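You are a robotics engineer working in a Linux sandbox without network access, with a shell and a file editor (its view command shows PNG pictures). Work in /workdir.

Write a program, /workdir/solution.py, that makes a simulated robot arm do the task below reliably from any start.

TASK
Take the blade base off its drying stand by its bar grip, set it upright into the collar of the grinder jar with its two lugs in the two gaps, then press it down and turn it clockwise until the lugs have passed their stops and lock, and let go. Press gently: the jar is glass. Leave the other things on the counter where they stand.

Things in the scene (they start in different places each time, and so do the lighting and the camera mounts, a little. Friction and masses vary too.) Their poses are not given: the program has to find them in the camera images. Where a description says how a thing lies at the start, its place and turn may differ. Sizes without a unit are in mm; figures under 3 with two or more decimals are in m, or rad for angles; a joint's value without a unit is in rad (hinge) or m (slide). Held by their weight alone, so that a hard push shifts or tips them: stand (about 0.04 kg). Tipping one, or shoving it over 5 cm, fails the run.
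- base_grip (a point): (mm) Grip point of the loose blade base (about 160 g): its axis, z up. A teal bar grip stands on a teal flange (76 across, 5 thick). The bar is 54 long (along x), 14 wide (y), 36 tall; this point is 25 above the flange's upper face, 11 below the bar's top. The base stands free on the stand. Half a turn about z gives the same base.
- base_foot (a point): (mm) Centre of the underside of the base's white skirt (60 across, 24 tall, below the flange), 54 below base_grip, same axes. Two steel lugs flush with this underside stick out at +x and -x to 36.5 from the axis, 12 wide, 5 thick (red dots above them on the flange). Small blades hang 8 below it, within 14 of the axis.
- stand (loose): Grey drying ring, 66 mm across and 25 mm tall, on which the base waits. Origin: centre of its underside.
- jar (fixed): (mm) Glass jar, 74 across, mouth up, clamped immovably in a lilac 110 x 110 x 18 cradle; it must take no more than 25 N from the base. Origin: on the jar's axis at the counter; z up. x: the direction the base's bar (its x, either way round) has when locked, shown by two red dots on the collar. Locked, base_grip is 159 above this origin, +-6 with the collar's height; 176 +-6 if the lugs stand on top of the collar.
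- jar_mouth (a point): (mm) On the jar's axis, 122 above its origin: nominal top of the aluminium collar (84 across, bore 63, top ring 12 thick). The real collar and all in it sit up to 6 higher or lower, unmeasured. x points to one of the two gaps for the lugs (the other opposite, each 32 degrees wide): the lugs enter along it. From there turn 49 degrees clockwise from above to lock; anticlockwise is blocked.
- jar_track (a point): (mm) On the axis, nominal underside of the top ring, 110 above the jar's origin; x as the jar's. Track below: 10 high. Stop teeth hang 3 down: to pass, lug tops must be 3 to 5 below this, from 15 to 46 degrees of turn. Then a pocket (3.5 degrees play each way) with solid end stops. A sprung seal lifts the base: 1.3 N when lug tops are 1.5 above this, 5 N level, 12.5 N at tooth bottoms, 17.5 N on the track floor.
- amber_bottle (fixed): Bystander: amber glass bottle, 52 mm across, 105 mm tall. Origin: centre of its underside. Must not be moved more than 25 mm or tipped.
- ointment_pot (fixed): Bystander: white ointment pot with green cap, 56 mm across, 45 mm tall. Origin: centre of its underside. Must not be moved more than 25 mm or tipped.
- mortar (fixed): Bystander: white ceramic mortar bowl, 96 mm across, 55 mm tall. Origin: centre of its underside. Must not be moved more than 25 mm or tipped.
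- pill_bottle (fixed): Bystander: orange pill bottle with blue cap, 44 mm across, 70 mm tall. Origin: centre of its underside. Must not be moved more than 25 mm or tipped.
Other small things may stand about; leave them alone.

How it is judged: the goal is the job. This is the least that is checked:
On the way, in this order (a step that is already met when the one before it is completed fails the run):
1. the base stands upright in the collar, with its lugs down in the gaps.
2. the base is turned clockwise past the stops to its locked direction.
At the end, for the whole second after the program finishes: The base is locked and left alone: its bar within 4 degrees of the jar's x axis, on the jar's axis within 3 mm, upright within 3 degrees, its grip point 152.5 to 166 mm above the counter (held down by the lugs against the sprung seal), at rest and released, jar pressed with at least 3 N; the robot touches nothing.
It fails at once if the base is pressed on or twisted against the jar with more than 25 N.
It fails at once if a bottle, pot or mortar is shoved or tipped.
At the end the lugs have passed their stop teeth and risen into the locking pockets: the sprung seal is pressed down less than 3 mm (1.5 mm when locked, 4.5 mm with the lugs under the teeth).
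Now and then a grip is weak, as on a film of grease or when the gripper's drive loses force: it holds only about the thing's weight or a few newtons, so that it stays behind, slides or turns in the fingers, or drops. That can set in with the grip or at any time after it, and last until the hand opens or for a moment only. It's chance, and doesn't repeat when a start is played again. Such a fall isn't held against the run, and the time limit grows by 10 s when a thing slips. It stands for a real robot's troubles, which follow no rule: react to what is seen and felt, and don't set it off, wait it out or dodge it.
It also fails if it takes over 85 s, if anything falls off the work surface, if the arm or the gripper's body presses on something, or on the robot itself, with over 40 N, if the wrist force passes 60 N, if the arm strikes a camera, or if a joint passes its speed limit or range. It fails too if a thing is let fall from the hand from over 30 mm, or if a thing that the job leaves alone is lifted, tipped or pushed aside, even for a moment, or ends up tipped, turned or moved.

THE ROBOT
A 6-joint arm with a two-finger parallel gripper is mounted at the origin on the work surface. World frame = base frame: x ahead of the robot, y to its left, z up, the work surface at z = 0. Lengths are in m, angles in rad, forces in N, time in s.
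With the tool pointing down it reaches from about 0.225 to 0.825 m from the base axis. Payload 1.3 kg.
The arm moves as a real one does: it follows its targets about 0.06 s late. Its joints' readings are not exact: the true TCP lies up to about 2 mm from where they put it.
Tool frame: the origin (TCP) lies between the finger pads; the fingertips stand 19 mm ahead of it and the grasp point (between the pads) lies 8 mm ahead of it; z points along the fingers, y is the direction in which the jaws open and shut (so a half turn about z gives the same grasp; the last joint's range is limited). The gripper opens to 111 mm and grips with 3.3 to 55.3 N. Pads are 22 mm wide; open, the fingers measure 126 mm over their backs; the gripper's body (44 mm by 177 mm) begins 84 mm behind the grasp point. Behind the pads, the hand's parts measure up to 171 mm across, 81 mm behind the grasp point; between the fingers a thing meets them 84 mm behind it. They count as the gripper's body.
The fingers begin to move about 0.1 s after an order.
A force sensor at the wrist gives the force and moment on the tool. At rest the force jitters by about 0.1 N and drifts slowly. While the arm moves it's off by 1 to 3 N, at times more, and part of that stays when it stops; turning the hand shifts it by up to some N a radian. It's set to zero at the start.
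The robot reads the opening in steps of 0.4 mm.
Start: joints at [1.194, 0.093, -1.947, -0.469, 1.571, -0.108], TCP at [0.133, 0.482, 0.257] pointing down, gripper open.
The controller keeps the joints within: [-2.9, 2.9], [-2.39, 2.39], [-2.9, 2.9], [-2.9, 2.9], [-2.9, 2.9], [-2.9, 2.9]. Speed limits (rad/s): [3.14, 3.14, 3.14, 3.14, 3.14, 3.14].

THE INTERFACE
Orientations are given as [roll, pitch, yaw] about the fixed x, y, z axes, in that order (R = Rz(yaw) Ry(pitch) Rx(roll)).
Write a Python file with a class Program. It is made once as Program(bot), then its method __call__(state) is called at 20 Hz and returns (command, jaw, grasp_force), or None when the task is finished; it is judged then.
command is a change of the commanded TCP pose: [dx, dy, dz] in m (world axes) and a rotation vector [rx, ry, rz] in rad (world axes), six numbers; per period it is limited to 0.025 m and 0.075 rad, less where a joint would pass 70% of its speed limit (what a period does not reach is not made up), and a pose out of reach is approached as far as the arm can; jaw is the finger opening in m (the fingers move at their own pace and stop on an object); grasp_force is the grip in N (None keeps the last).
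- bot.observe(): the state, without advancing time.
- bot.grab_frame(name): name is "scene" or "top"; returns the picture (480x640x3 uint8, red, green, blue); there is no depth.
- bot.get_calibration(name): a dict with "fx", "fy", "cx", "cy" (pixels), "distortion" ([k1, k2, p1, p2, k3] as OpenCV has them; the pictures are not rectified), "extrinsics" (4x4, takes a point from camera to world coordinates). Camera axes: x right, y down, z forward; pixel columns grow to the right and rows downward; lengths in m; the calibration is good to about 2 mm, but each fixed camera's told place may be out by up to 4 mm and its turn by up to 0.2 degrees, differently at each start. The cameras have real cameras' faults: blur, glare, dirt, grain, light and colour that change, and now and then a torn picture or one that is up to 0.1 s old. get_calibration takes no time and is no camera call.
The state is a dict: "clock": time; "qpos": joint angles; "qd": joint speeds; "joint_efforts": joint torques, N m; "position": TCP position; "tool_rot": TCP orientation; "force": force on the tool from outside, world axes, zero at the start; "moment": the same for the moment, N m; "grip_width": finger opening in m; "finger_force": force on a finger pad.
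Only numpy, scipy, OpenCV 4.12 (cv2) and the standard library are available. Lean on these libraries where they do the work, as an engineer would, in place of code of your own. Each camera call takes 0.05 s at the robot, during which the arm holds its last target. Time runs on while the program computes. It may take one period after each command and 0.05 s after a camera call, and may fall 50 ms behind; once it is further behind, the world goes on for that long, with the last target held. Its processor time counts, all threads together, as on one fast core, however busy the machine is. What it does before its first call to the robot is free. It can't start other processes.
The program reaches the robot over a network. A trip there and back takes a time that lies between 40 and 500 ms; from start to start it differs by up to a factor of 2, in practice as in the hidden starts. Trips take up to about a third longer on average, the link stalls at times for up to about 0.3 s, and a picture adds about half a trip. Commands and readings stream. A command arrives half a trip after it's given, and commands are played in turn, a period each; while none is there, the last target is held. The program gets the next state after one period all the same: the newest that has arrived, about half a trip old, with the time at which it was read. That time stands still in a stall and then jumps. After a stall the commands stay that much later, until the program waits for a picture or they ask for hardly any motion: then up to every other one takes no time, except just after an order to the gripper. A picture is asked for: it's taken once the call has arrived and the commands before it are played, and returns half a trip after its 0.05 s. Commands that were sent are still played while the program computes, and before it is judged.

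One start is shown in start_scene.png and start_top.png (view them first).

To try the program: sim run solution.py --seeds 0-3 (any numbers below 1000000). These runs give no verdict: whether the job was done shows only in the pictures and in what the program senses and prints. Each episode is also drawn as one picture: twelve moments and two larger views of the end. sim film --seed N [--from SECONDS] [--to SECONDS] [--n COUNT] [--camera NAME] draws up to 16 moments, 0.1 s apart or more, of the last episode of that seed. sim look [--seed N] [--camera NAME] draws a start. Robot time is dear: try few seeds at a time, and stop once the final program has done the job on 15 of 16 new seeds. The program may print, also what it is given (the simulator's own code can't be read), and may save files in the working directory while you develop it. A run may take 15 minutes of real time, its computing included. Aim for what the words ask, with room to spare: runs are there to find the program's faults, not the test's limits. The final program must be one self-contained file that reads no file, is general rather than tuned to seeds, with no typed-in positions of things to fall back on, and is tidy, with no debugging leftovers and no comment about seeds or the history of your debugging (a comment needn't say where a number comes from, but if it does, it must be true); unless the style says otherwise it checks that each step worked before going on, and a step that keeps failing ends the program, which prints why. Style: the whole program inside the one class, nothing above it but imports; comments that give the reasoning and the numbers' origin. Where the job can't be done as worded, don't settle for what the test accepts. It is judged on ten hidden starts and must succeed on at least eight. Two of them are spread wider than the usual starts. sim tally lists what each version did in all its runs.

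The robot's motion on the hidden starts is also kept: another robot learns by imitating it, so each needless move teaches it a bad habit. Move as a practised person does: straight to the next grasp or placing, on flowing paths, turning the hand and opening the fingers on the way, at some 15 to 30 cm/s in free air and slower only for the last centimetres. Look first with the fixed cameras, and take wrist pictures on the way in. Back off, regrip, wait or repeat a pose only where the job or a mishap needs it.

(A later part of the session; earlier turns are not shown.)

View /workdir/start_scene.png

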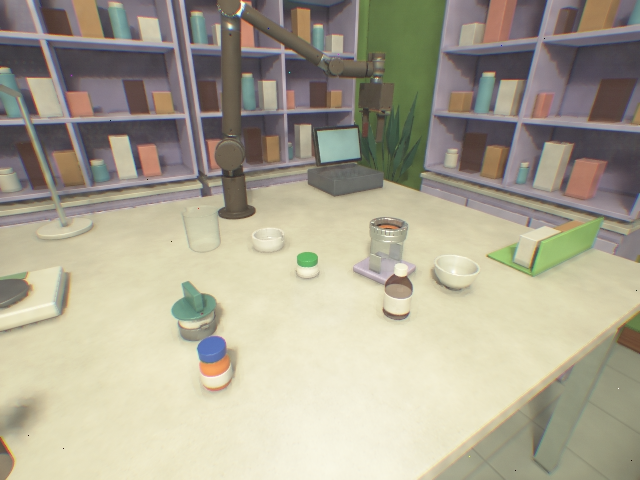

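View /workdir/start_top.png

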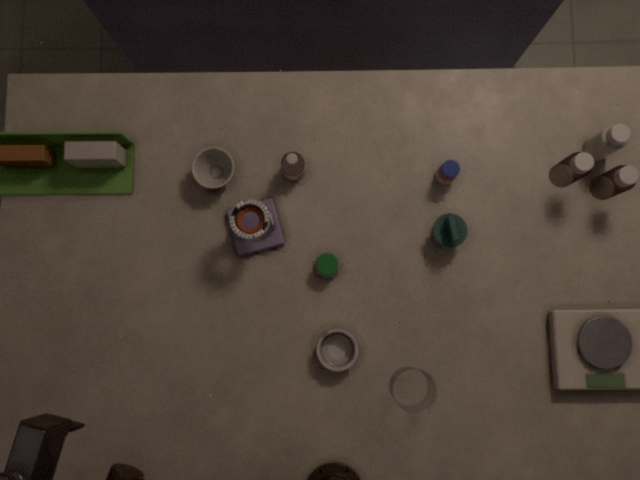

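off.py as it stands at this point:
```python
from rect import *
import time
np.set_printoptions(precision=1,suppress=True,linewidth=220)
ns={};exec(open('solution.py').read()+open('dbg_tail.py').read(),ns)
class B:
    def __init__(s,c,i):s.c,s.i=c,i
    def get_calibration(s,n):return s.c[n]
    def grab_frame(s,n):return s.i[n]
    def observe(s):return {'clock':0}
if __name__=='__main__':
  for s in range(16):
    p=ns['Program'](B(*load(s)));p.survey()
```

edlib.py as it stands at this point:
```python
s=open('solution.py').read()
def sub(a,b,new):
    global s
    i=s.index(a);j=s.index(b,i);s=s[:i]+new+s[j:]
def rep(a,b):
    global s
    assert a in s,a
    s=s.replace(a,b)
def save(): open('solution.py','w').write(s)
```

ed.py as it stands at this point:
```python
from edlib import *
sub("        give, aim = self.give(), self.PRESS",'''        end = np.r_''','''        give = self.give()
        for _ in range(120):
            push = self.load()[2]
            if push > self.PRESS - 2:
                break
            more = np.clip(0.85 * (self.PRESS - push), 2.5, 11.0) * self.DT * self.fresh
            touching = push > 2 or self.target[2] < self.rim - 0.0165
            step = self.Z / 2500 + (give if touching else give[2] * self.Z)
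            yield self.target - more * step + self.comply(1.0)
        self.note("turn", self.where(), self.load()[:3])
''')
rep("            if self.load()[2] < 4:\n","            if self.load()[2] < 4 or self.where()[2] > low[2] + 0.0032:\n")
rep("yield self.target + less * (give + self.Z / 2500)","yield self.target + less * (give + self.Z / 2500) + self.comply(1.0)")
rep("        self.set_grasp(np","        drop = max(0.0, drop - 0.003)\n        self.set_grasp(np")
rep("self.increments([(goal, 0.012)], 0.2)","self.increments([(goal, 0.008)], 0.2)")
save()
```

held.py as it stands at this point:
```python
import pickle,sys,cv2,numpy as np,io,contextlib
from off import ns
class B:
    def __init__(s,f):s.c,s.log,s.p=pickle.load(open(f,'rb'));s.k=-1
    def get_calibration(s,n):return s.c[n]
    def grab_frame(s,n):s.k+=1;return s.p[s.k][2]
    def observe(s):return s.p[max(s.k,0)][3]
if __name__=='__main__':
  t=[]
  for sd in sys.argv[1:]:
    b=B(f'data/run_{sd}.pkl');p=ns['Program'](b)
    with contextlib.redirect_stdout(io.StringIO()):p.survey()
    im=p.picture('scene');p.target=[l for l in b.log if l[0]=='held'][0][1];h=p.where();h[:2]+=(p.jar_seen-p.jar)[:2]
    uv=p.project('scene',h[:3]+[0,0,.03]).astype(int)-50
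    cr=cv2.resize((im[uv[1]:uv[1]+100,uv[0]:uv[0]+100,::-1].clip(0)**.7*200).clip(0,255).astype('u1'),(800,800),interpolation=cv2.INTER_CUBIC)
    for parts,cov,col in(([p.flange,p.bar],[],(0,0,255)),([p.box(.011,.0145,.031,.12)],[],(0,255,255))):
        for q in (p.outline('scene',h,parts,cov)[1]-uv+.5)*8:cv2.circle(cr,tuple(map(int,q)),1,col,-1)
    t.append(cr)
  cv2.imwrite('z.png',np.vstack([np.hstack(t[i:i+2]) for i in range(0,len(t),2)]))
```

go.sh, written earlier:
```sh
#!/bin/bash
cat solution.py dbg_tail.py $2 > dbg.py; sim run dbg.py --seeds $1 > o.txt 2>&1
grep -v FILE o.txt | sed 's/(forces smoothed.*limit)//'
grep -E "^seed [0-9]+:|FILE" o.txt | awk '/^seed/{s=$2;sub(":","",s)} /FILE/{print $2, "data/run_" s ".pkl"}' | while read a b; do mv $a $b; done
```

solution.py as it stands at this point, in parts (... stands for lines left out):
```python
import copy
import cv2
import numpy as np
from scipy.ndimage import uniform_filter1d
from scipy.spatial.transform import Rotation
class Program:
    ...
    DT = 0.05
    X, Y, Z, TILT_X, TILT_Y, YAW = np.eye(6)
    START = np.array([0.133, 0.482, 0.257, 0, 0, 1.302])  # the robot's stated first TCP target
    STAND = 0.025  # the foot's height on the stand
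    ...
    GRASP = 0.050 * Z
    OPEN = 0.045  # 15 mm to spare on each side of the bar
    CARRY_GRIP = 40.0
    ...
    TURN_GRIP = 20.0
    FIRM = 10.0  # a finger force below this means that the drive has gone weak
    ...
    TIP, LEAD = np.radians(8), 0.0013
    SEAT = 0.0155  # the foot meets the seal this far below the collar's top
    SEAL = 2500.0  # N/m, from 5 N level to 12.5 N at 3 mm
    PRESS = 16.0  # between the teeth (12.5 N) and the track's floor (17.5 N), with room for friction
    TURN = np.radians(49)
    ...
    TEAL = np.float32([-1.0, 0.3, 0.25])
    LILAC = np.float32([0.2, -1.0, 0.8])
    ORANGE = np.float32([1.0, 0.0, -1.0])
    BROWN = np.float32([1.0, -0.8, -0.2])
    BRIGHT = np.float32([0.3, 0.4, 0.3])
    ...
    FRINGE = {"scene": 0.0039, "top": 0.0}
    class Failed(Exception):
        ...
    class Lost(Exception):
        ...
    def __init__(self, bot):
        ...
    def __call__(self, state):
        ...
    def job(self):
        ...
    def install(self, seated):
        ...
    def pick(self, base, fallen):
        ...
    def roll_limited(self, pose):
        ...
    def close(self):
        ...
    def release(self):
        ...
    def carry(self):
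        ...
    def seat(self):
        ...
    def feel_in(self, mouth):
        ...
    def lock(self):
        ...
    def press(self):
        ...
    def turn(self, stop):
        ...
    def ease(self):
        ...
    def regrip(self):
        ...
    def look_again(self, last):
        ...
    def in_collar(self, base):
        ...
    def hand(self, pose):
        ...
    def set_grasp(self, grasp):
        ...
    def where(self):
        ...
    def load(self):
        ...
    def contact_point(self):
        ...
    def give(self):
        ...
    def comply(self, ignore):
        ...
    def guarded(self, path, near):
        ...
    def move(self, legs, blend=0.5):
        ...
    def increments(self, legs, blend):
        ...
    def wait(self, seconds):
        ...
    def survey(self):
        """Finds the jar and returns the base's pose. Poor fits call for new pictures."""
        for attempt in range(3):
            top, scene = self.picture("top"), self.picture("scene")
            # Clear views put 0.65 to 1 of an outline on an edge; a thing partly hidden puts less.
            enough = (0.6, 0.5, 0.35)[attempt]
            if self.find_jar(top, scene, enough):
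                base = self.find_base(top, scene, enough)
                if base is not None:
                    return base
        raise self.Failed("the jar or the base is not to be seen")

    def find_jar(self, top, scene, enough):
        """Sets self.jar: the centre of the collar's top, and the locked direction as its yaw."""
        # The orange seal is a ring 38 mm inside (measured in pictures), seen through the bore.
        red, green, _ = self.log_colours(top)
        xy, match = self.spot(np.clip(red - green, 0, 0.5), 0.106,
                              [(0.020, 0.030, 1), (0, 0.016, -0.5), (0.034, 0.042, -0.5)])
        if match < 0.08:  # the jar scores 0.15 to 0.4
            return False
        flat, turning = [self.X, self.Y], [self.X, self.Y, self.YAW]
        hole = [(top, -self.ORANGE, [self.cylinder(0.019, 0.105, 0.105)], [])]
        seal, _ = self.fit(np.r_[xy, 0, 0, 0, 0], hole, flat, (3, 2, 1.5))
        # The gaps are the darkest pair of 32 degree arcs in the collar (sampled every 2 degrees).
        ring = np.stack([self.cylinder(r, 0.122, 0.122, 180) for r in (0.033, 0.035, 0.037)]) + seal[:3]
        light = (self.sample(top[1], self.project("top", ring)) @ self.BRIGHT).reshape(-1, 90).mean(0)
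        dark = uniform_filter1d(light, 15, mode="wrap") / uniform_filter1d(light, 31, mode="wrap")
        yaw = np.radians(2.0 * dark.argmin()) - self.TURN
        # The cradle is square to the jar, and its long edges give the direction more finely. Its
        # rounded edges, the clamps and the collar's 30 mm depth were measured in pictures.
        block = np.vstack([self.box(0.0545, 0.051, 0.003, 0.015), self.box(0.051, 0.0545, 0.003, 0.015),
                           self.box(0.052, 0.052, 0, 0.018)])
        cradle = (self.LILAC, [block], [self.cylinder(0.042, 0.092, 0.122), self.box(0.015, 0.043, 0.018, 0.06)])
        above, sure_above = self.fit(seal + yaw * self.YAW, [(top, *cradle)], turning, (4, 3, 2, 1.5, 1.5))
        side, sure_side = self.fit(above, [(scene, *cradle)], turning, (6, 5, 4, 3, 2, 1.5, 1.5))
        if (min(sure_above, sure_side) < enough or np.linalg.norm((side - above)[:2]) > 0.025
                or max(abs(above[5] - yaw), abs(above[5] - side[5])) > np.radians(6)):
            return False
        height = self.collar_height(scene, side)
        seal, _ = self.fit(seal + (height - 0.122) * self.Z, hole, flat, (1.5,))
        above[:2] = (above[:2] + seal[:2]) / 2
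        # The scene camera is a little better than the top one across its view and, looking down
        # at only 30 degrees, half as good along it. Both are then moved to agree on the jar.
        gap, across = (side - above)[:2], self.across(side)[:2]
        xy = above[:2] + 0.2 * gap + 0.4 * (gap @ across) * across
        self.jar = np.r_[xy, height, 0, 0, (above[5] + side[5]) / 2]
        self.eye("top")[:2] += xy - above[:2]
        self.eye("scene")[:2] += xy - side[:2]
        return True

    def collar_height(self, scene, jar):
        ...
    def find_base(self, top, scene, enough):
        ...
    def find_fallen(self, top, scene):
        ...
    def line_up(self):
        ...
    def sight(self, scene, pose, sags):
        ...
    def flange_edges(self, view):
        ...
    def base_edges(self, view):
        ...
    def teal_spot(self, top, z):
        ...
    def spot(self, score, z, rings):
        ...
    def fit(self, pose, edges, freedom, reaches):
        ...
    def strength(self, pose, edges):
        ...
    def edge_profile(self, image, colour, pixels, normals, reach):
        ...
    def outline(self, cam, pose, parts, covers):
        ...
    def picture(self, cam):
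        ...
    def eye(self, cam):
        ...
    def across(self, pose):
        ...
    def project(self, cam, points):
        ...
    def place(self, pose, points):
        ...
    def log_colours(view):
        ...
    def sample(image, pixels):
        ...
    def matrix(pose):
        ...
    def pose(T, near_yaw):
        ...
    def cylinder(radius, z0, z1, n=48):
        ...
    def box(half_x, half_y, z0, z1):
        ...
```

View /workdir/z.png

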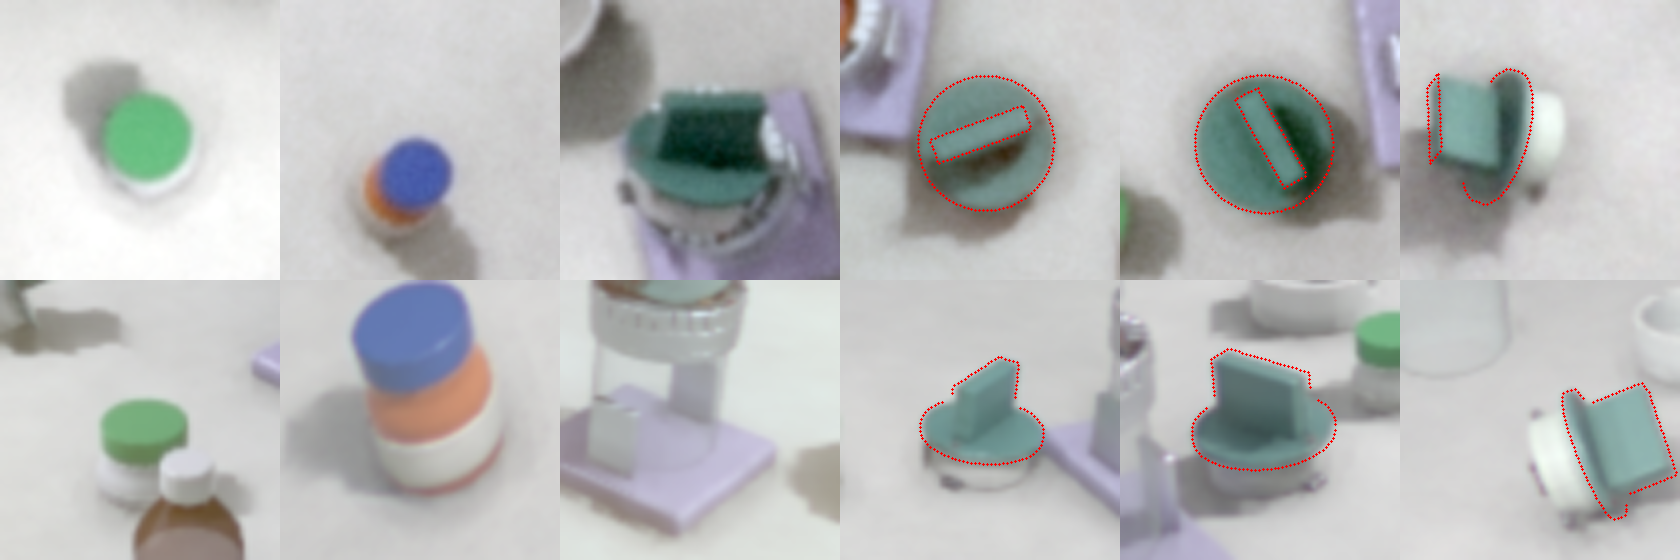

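```bash
cd /workdir; cat > cr.py <<'E'
from off import *
import sys
t=[]
for s in (5,11,10,13,0,14):
    p=ns['Program'](B(*load(s)));rec=[];f=p.fit
    def g(pose,e,*a):
        r=f(pose,e,*a);rec.append((r,e,p.outline(e[0][0][0],r[0],e[0][2],e[0][3])[1]));return r
    p.fit=g;top,sc=p.picture('top'),p.picture('scene');p.find_jar(top,sc,.1)
    (pose,q),e,px=[r for r in rec if r[1][0][0][0]=='scene' and r[1][0][1] is p.LILAC][-1];uv=px.mean(0).astype(int)-[48,48];c=sc[1][uv[1]:uv[1]+96,uv[0]:uv[0]+96]
    col=[]
    for im in (c[...,::-1]*190,np.dstack([c@p.LILAC*700+60]*3)):
        cr=cv2.resize(im.clip(0,255).astype('u1'),(384,384),interpolation=cv2.INTER_CUBIC)
        for q in (px-uv+.5)*4:cv2.circle(cr,tuple(map(int,q)),1,(0,0,255),-1)
        col.append(cr)
    t.append(np.hstack(col))
cv2.imwrite('z.png',np.vstack([np.hstack(t[i:i+2]) for i in (0,2,4)]))
E
python3 cr.py >/dev/null
```

View /workdir/z.png

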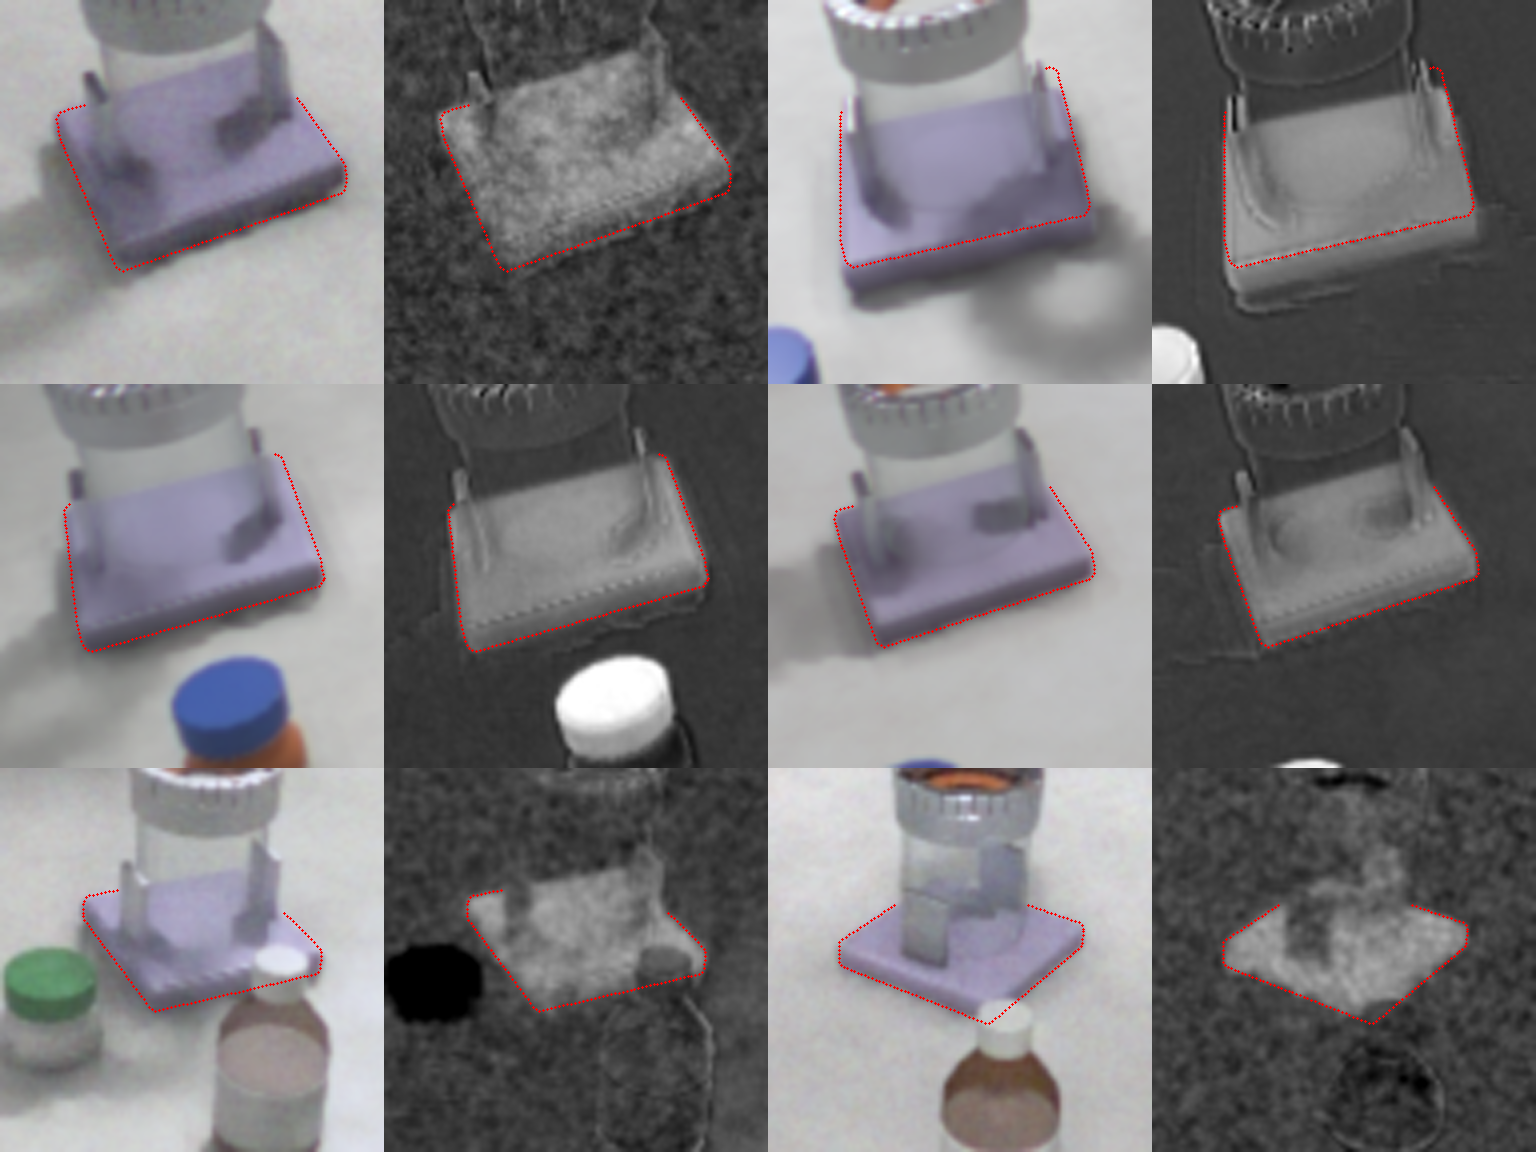

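```bash
cd /workdir; cat > ed.py <<'E'
from edlib import *
sub("        # The cradle is square to the jar","        if (min(sure_above",'''        # The cradle is square to the jar, and its long edges give the direction more finely. Its
        # rounded edges and the collar's 30 mm depth were measured in pictures. Taking the root
        # evens out its lit and shaded faces.
        block = np.vstack([self.box(0.0545, 0.051, 0.003, 0.015), self.box(0.051, 0.0545, 0.003, 0.015),
                           self.box(0.052, 0.052, 0, 0.018)])
        from_above, from_side = ([((cam, cv2.GaussianBlur(np.sqrt(image), (0, 0), 0.7)), self.LILAC, [block],
                                   [self.cylinder(0.042, 0.092, 0.122)])] for cam, image in (top, scene))
        above, sure_above = self.fit(seal + yaw * self.YAW, from_above, turning, (4, 3, 2, 1.5, 1.5))
        shifts = np.arange(-0.016, 0.0161, 0.004)  # the cameras were seen to differ by up to 13 mm
        side = max((above + dx * self.X + dy * self.Y for dx in shifts for dy in shifts),
                   key=lambda pose: self.strength(pose, from_side))
        side, sure_side = self.fit(side, from_side, turning, (3, 2, 1.5, 1.5))
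''')
save()
E
python3 ed.py; python3 off.py | grep -v FILE; cat > off2.py <<'E'
from held import *
import glob
for f in sorted(glob.glob('data/run_*.pkl')):
    b=B(f);g=b.grab_frame;b.grab_frame=lambda n:b.p[n=='scene'][2];p=ns['Program'](b);print(f[9:-4],end='');p.survey()
E
python3 off2.py | grep -v FILE
```

```text
  jar [540.0 87.0 126.8 0.0 0.0 -10.8] base [523.9 -203.2 25.0 0.0 0.0 -10.0] q [0.86, 0.7] [0.78, 0.98] n 2 bias [-1.1  4.9]
  jar [525.6 -87.9 120.3 0.0 0.0 26.6] base [628.6 190.8 25.0 0.0 0.0 -2.5] q [0.93, 0.85] [0.74, 0.99] n 2 bias [-0.2  0.7]
  jar [582.9 167.5 121.5 0.0 0.0 -8.2] base [460.2 -40.3 25.0 0.0 0.0 13.3] q [0.83, 0.84] [0.83, 1.0] n 2 bias [-3.2  0.4]
  jar [456.0 154.3 121.0 0.0 0.0 11.9] base [568.8 -210.9 25.0 0.0 0.0 18.9] q [0.93, 0.87] [0.82, 0.95] n 2 bias [-1.  -1.9]
  jar [471.6 -55.6 122.8 0.0 0.0 -8.2] base [595.7 256.1 25.0 0.0 0.0 27.4] q [0.95, 0.9] [0.87, 0.97] n 2 bias [ 0.3 -3.8]
  jar [556.3 -191.7 121.8 0.0 0.0 0.2] base [433.8 276.8 25.0 0.0 0.0 -3.2] q [0.96, 0.68] [0.78, 1.0] n 2 bias [ 0.9 -0.4]
  jar [512.0 147.5 117.0 0.0 0.0 3.4] base [524.5 -157.9 25.0 0.0 0.0 50.8] q [0.8, 0.79] [0.86, 0.94] n 2 bias [-1.5  1.6]
  jar [459.1 228.8 118.5 0.0 0.0 -2.4] base [500.0 -179.4 25.0 0.0 0.0 -24.5] q [0.88, 0.87] [0.78, 0.97] n 2 bias [0.9 2.7]
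  jar [407.1 154.1 118.0 0.0 0.0 20.4] base [491.2 -249.6 25.0 0.0 0.0 -15.3] q [0.93, 0.83] [0.78, 0.89] n 2 bias [ 1.  -4.6]
  jar [553.8 203.0 116.5 0.0 0.0 19.3] base [443.9 -147.6 25.0 0.0 0.0 -9.2] q [0.88, 0.89] [0.81, 0.99] n 2 bias [-4.1  2.3]
  jar [464.6 -259.4 123.8 0.0 0.0 -5.6] base [506.2 217.5 25.0 0.0 0.0 20.8] q [0.95, 0.9] [0.86, 0.73] n 2 bias [ 0.1 -2.1]
  jar [526.9 -223.8 124.3 0.0 0.0 -10.2] base [396.8 266.9 25.0 0.0 0.0 33.7] q [0.93, 0.89] [0.87, 1.0] n 2 bias [0.1 0.3]
  jar [408.0 250.1 115.8 0.0 0.0 -4.1] base [543.2 -103.2 25.0 0.0 0.0 13.5] q [0.94, 0.88] [0.89, 0.91] n 2 bias [ 0.2 -3.3]
  jar [494.7 -220.5 118.0 0.0 0.0 -0.9] base [574.1 233.6 25.0 0.0 0.0 41.2] q [0.95, 0.92] [0.71, 1.0] n 2 bias [0.2 1.6]
  jar [525.7 67.9 124.3 0.0 0.0 22.9] base [563.6 -234.8 25.0 0.0 0.0 -14.4] q [0.95, 0.72] [0.76, 0.87] n 2 bias [-1.8  0.9]
  jar [477.5 142.7 122.3 0.0 0.0 -9.7] base [468.2 -135.4 25.0 0.0 0.0 19.2] q [0.93, 0.89] [0.89, 1.0] n 2 bias [-1.5  0.3]
0  jar [540.1 86.9 127.3 0.0 0.0 -11.1] base [523.9 -203.2 25.0 0.0 0.0 -10.2] q [0.92, 0.72] [0.76, 0.99] n 2 bias [-1.   4.7]
1  jar [525.6 -87.9 120.3 0.0 0.0 26.7] base [628.7 190.8 25.0 0.0 0.0 -2.2] q [0.93, 0.86] [0.74, 1.0] n 2 bias [0.  0.6]
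10  jar [464.6 -259.4 123.8 0.0 0.0 -5.5] base [506.2 217.6 25.0 0.0 0.0 21.6] q [0.95, 0.86] [0.82, 0.74] n 2 bias [ 0. -2.]
11  jar [526.9 -223.8 124.5 0.0 0.0 -10.0] base [396.8 266.8 25.0 0.0 0.0 33.2] q [0.95, 0.88] [0.86, 0.99] n 2 bias [0.1 0.4]
2  jar [583.0 167.5 121.5 0.0 0.0 -7.8] base [460.1 -40.4 25.0 0.0 0.0 13.2] q [0.84, 0.85] [0.83, 1.0] n 2 bias [-3.4  0.3]
20  jar [526.2 190.8 120.0 0.0 0.0 9.2] base [426.0 -216.7 25.0 0.0 0.0 -14.7] q [0.94, 0.87] [0.79, 1.0] n 2 bias [-0.  -1.8]
21  jar [520.9 90.1 129.0 0.0 0.0 -7.8] base [586.6 -109.4 25.0 0.0 0.0 29.4] q [0.9, 0.84] [0.91, 1.0] n 2 bias [-1.1  2.3]
22  jar [592.4 179.2 122.3 0.0 0.0 14.7] base [492.9 -204.8 25.0 0.0 0.0 -8.1] q [0.92, 0.74] [0.9, 0.97] n 2 bias [-2.2 -0.8]
23  jar [571.6 246.1 117.2 0.0 0.0 -6.7] base [597.3 -39.8 25.0 0.0 0.0 37.9] q [0.98, 0.8] [0.85, 0.98] n 2 bias [-2.1  0.3]
24  jar [529.7 -226.0 127.8 0.0 0.0 8.8] base [482.8 96.0 25.0 0.0 0.0 11.8] q [0.96, 0.71] [0.91, 0.99] n 2 bias [-3.   2.8]
25  jar [422.6 118.8 119.5 0.0 0.0 3.4] base [532.2 -289.6 25.0 0.0 0.0 14.4] q [0.91, 0.87] [0.91, 0.86] n 2 bias [ 0.9 -0.1]
3  jar [456.0 154.3 121.3 0.0 0.0 11.9] base [568.9 -210.8 25.0 0.0 0.0 19.1] q [0.93, 0.87] [0.8, 0.93] n 2 bias [-1.1 -1.8]
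4  jar [471.6 -55.6 122.8 0.0 0.0 -8.1] base [595.7 256.1 25.0 0.0 0.0 27.4] q [0.96, 0.9] [0.86, 0.97] n 2 bias [ 0.5 -3.8]
5  jar [556.4 -191.7 122.0 0.0 0.0 0.3] base [433.8 276.8 25.0 0.0 0.0 -3.4] q [0.97, 0.65] [0.79, 1.0] n 2 bias [ 0.8 -0.2]
6  jar [511.8 147.5 117.0 0.0 0.0 3.7] base [524.6 -157.9 25.0 0.0 0.0 51.4] q [0.84, 0.82] [0.87, 0.94] n 2 bias [-1.5  1.7]
7  jar [459.1 228.9 118.8 0.0 0.0 -2.4] base [499.9 -179.3 25.0 0.0 0.0 -24.3] q [0.88, 0.88] [0.79, 0.95] n 2 bias [0.8 2.8]
8  jar [407.1 154.1 118.0 0.0 0.0 20.2] base [491.2 -249.6 25.0 0.0 0.0 -15.4] q [0.95, 0.83] [0.81, 0.92] n 2 bias [ 0.9 -4.6]
9  jar [553.6 203.1 116.8 0.0 0.0 19.4] base [443.9 -147.4 25.0 0.0 0.0 -9.5] q [0.84, 0.88] [0.8, 0.99] n 2 bias [-3.8  2.2]
```

```bash
cd /workdir; sed -i 's/enough = (0.6, 0.5, 0.35)/enough = (0.55, 0.45, 0.35)/' solution.py; ./go.sh 30-35 | grep -v "printed\|drawn"
```

```text
seed 30: ran (18.08 s, 0.16 s of it while the program computed)
  peaks : {'wrist_N': 12.9, 'joint_speed': 0.23}
      jar [481.2 68.2 126.5 0.0 0.0 12.3] base [644.4 -143.6 25.0 0.0 0.0 20.7] q [0.88, 0.88] [0.74, 0.94] n 2 bias [ 1.7 -0.7]
      sight [-0.1 1.1 -5.5 0.0 0.0 0.0] 0.86 grasp [1.5 0.0 52.6 0.0 0.0 0.0] err [-1.3 -1.8] 
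    The base is locked.
      pick@0.0 | carry@5.1 W14-14 f12 | seat@7.4 z2 xy1 m0.03 d-3.2 | feel_in@9.6 z1 xy0 m0.02 d-6.0 | seat@9.8 z4 xy1 m0.04 d-14.4 | press@10.7 z14 xy4 m0.07 d-19.4 | turn@12.3 z16 xy3 m0.11 d-19.5 | ease@14.0 z15 xy3 m0.08 d-16.5 | release@15.5 | go@15.9
seed 31: ran (17.54 s, 0.16 s of it while the program computed)
  peaks : {'wrist_N': 13.82, 'joint_speed': 0.25}
      jar [430.8 -199.9 126.0 0.0 0.0 7.6] base [648.5 158.0 25.0 0.0 0.0 38.0] q [0.84, 0.9] [0.84, 0.96] n 2 bias [-0.1 -2.8]
      sight [-0.3 -0.8 -1.3 0.0 0.0 0.0] 0.88 grasp [1.0 0.0 50.0 0.0 0.0 0.0] err [-0.6 -0. ] 
    The base is locked.
      pick@0.0 | carry@4.3 | seat@7.2 z1 xy1 m0.02 d-1.2 | feel_in@9.3 z0 xy1 m0.01 d-5.9 | seat@9.7 z6 xy6 m0.02 d-15.4 | press@10.6 z13 xy6 m0.03 d-20.8 | turn@12.2 z16 xy2 m0.11 d-21.8 | ease@14.0 z16 xy2 m0.12 d-18.7 | release@14.8 | go@15.3
seed 32: ran (18.92 s, 1.24 s of it while the program computed)
  peaks : {'wrist_N': 7.05, 'joint_speed': 0.37}
      jar [482.9 132.1 123.5 0.0 0.0 1.4] base [652.6 -109.1 25.0 0.0 0.0 39.7] q [0.85, 0.9] [0.74, 0.97] n 2 bias [-2.3 -0.1]
      sight [0.3 5.3 -21.3 0.0 0.0 0.0] 0.55 grasp [-2.5 0.0 68.5 0.0 0.0 0.0] err [-1.  -1.4] slipped
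      sight [0.2 0.3 12.4 0.0 0.0 0.0] 0.46 Looking again: the base does not sit in the collar
      fallen None [0.55, 0.55, 0.57, 0.56, 0.57, 0.57]
      fallen None [0.59, 0.57, 0.6, 0.55, 0.59, 0.55]
      fallen None [0.5, 0.49, 0.53, 0.51, 0.51, 0.5]
    Stopped: the base is not to be seen with its bar up
      pick@0.0 | carry@4.9 | seat@7.4 z1 xy1 m0.04 d-2.9 | feel_in@9.4 z0 xy1 m0.03 d-5.4 | seat@9.6 z1 xy2 m0.03 d-13.3 | release@10.4 | look_again@10.8 | release@11.3 | look_again@11.3 | go@17.5
seed 33: ran (20.11 s, 0.17 s of it while the program computed)
  peaks : {'wrist_N': 13.48, 'joint_speed': 0.4}
      jar [463.9 165.6 118.0 0.0 0.0 -1.7] base [605.7 -86.7 25.0 0.0 0.0 -10.4] q [0.95, 0.88] [0.89, 0.86] n 2 bias [-1.1  1.1]
      sight [-1.8 2.0 -19.6 0.0 0.0 0.0] 0.70 grasp [-12.0 0.0 66.8 0.0 0.0 0.0] err [6.7 8.8] slipped
      sight [1.3 1.8 -5.2 0.0 0.0 0.0] 0.64 The base is locked.
      pick@0.0 | carry@4.9 | seat@7.3 z0 xy1 m0.03 d-2.5 | feel_in@9.3 z-0 xy0 m0.02 d-5.6 | seat@9.6 z0 xy1 m0.03 d-14.1 | release@10.4 | regrip@10.9 z2 xy1 m0.04 d-16.7 | press@12.6 z14 xy2 m0.04 d-21.6 | turn@14.5 z15 xy6 m0.13 d-21.9 | ease@16.2 z15 xy6 m0.12 d-18.9 | release@17.4 | go@17.8
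seed 34: ran (17.5 s, 0.14 s of it while the program computed)
  peaks : {'wrist_N': 13.9, 'joint_speed': 0.36}
      jar [512.7 -180.1 126.0 0.0 0.0 15.0] base [507.4 151.4 25.0 0.0 0.0 27.3] q [0.91, 0.9] [0.89, 0.98] n 2 bias [-0.5 -1.6]
      sight [-0.2 -0.2 -0.7 0.0 0.0 0.0] 0.94 grasp [-3.0 0.0 50.0 0.0 0.0 0.0] err [1.5 2.8] 
    The base is locked.
      pick@0.0 | carry@4.2 | seat@6.8 z1 xy1 m0.05 d-2.4 | feel_in@9.1 z1 xy1 m0.02 d-5.7 | seat@9.4 z5 xy3 m0.02 d-15.5 | press@10.2 z14 xy4 m0.05 d-20.7 | turn@11.8 z17 xy1 m0.07 d-22.0 | ease@13.6 z17 xy2 m0.07 d-18.8 | release@14.6 | go@15.1
seed 35: ran (18.2 s, 0.15 s of it while the program computed)
  peaks : {'wrist_N': 12.44, 'joint_speed': 0.39}
      jar [466.9 52.7 128.0 0.0 0.0 26.7] base [527.7 -275.6 25.0 0.0 0.0 3.5] q [0.94, 0.9] [0.82, 0.86] n 2 bias [ 0.6 -0.6]
      sight [-0.4 -0.4 -1.4 0.0 0.0 0.0] 0.94 grasp [-0.0 0.0 50.0 0.0 0.0 0.0] err [-0.1  0.7] 
    The base is locked.
      pick@0.0 | carry@5.1 | seat@7.7 z1 xy1 m0.03 d-3.3 | feel_in@9.9 z1 xy2 m0.03 d-5.7 | seat@10.1 z5 xy2 m0.02 d-15.3 | press@11.0 z14 xy6 m0.03 d-19.9 | turn@12.6 z15 xy1 m0.11 d-20.3 | ease@14.3 z15 xy2 m0.11 d-17.2 | release@15.7 | go@16.1
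6 run
```

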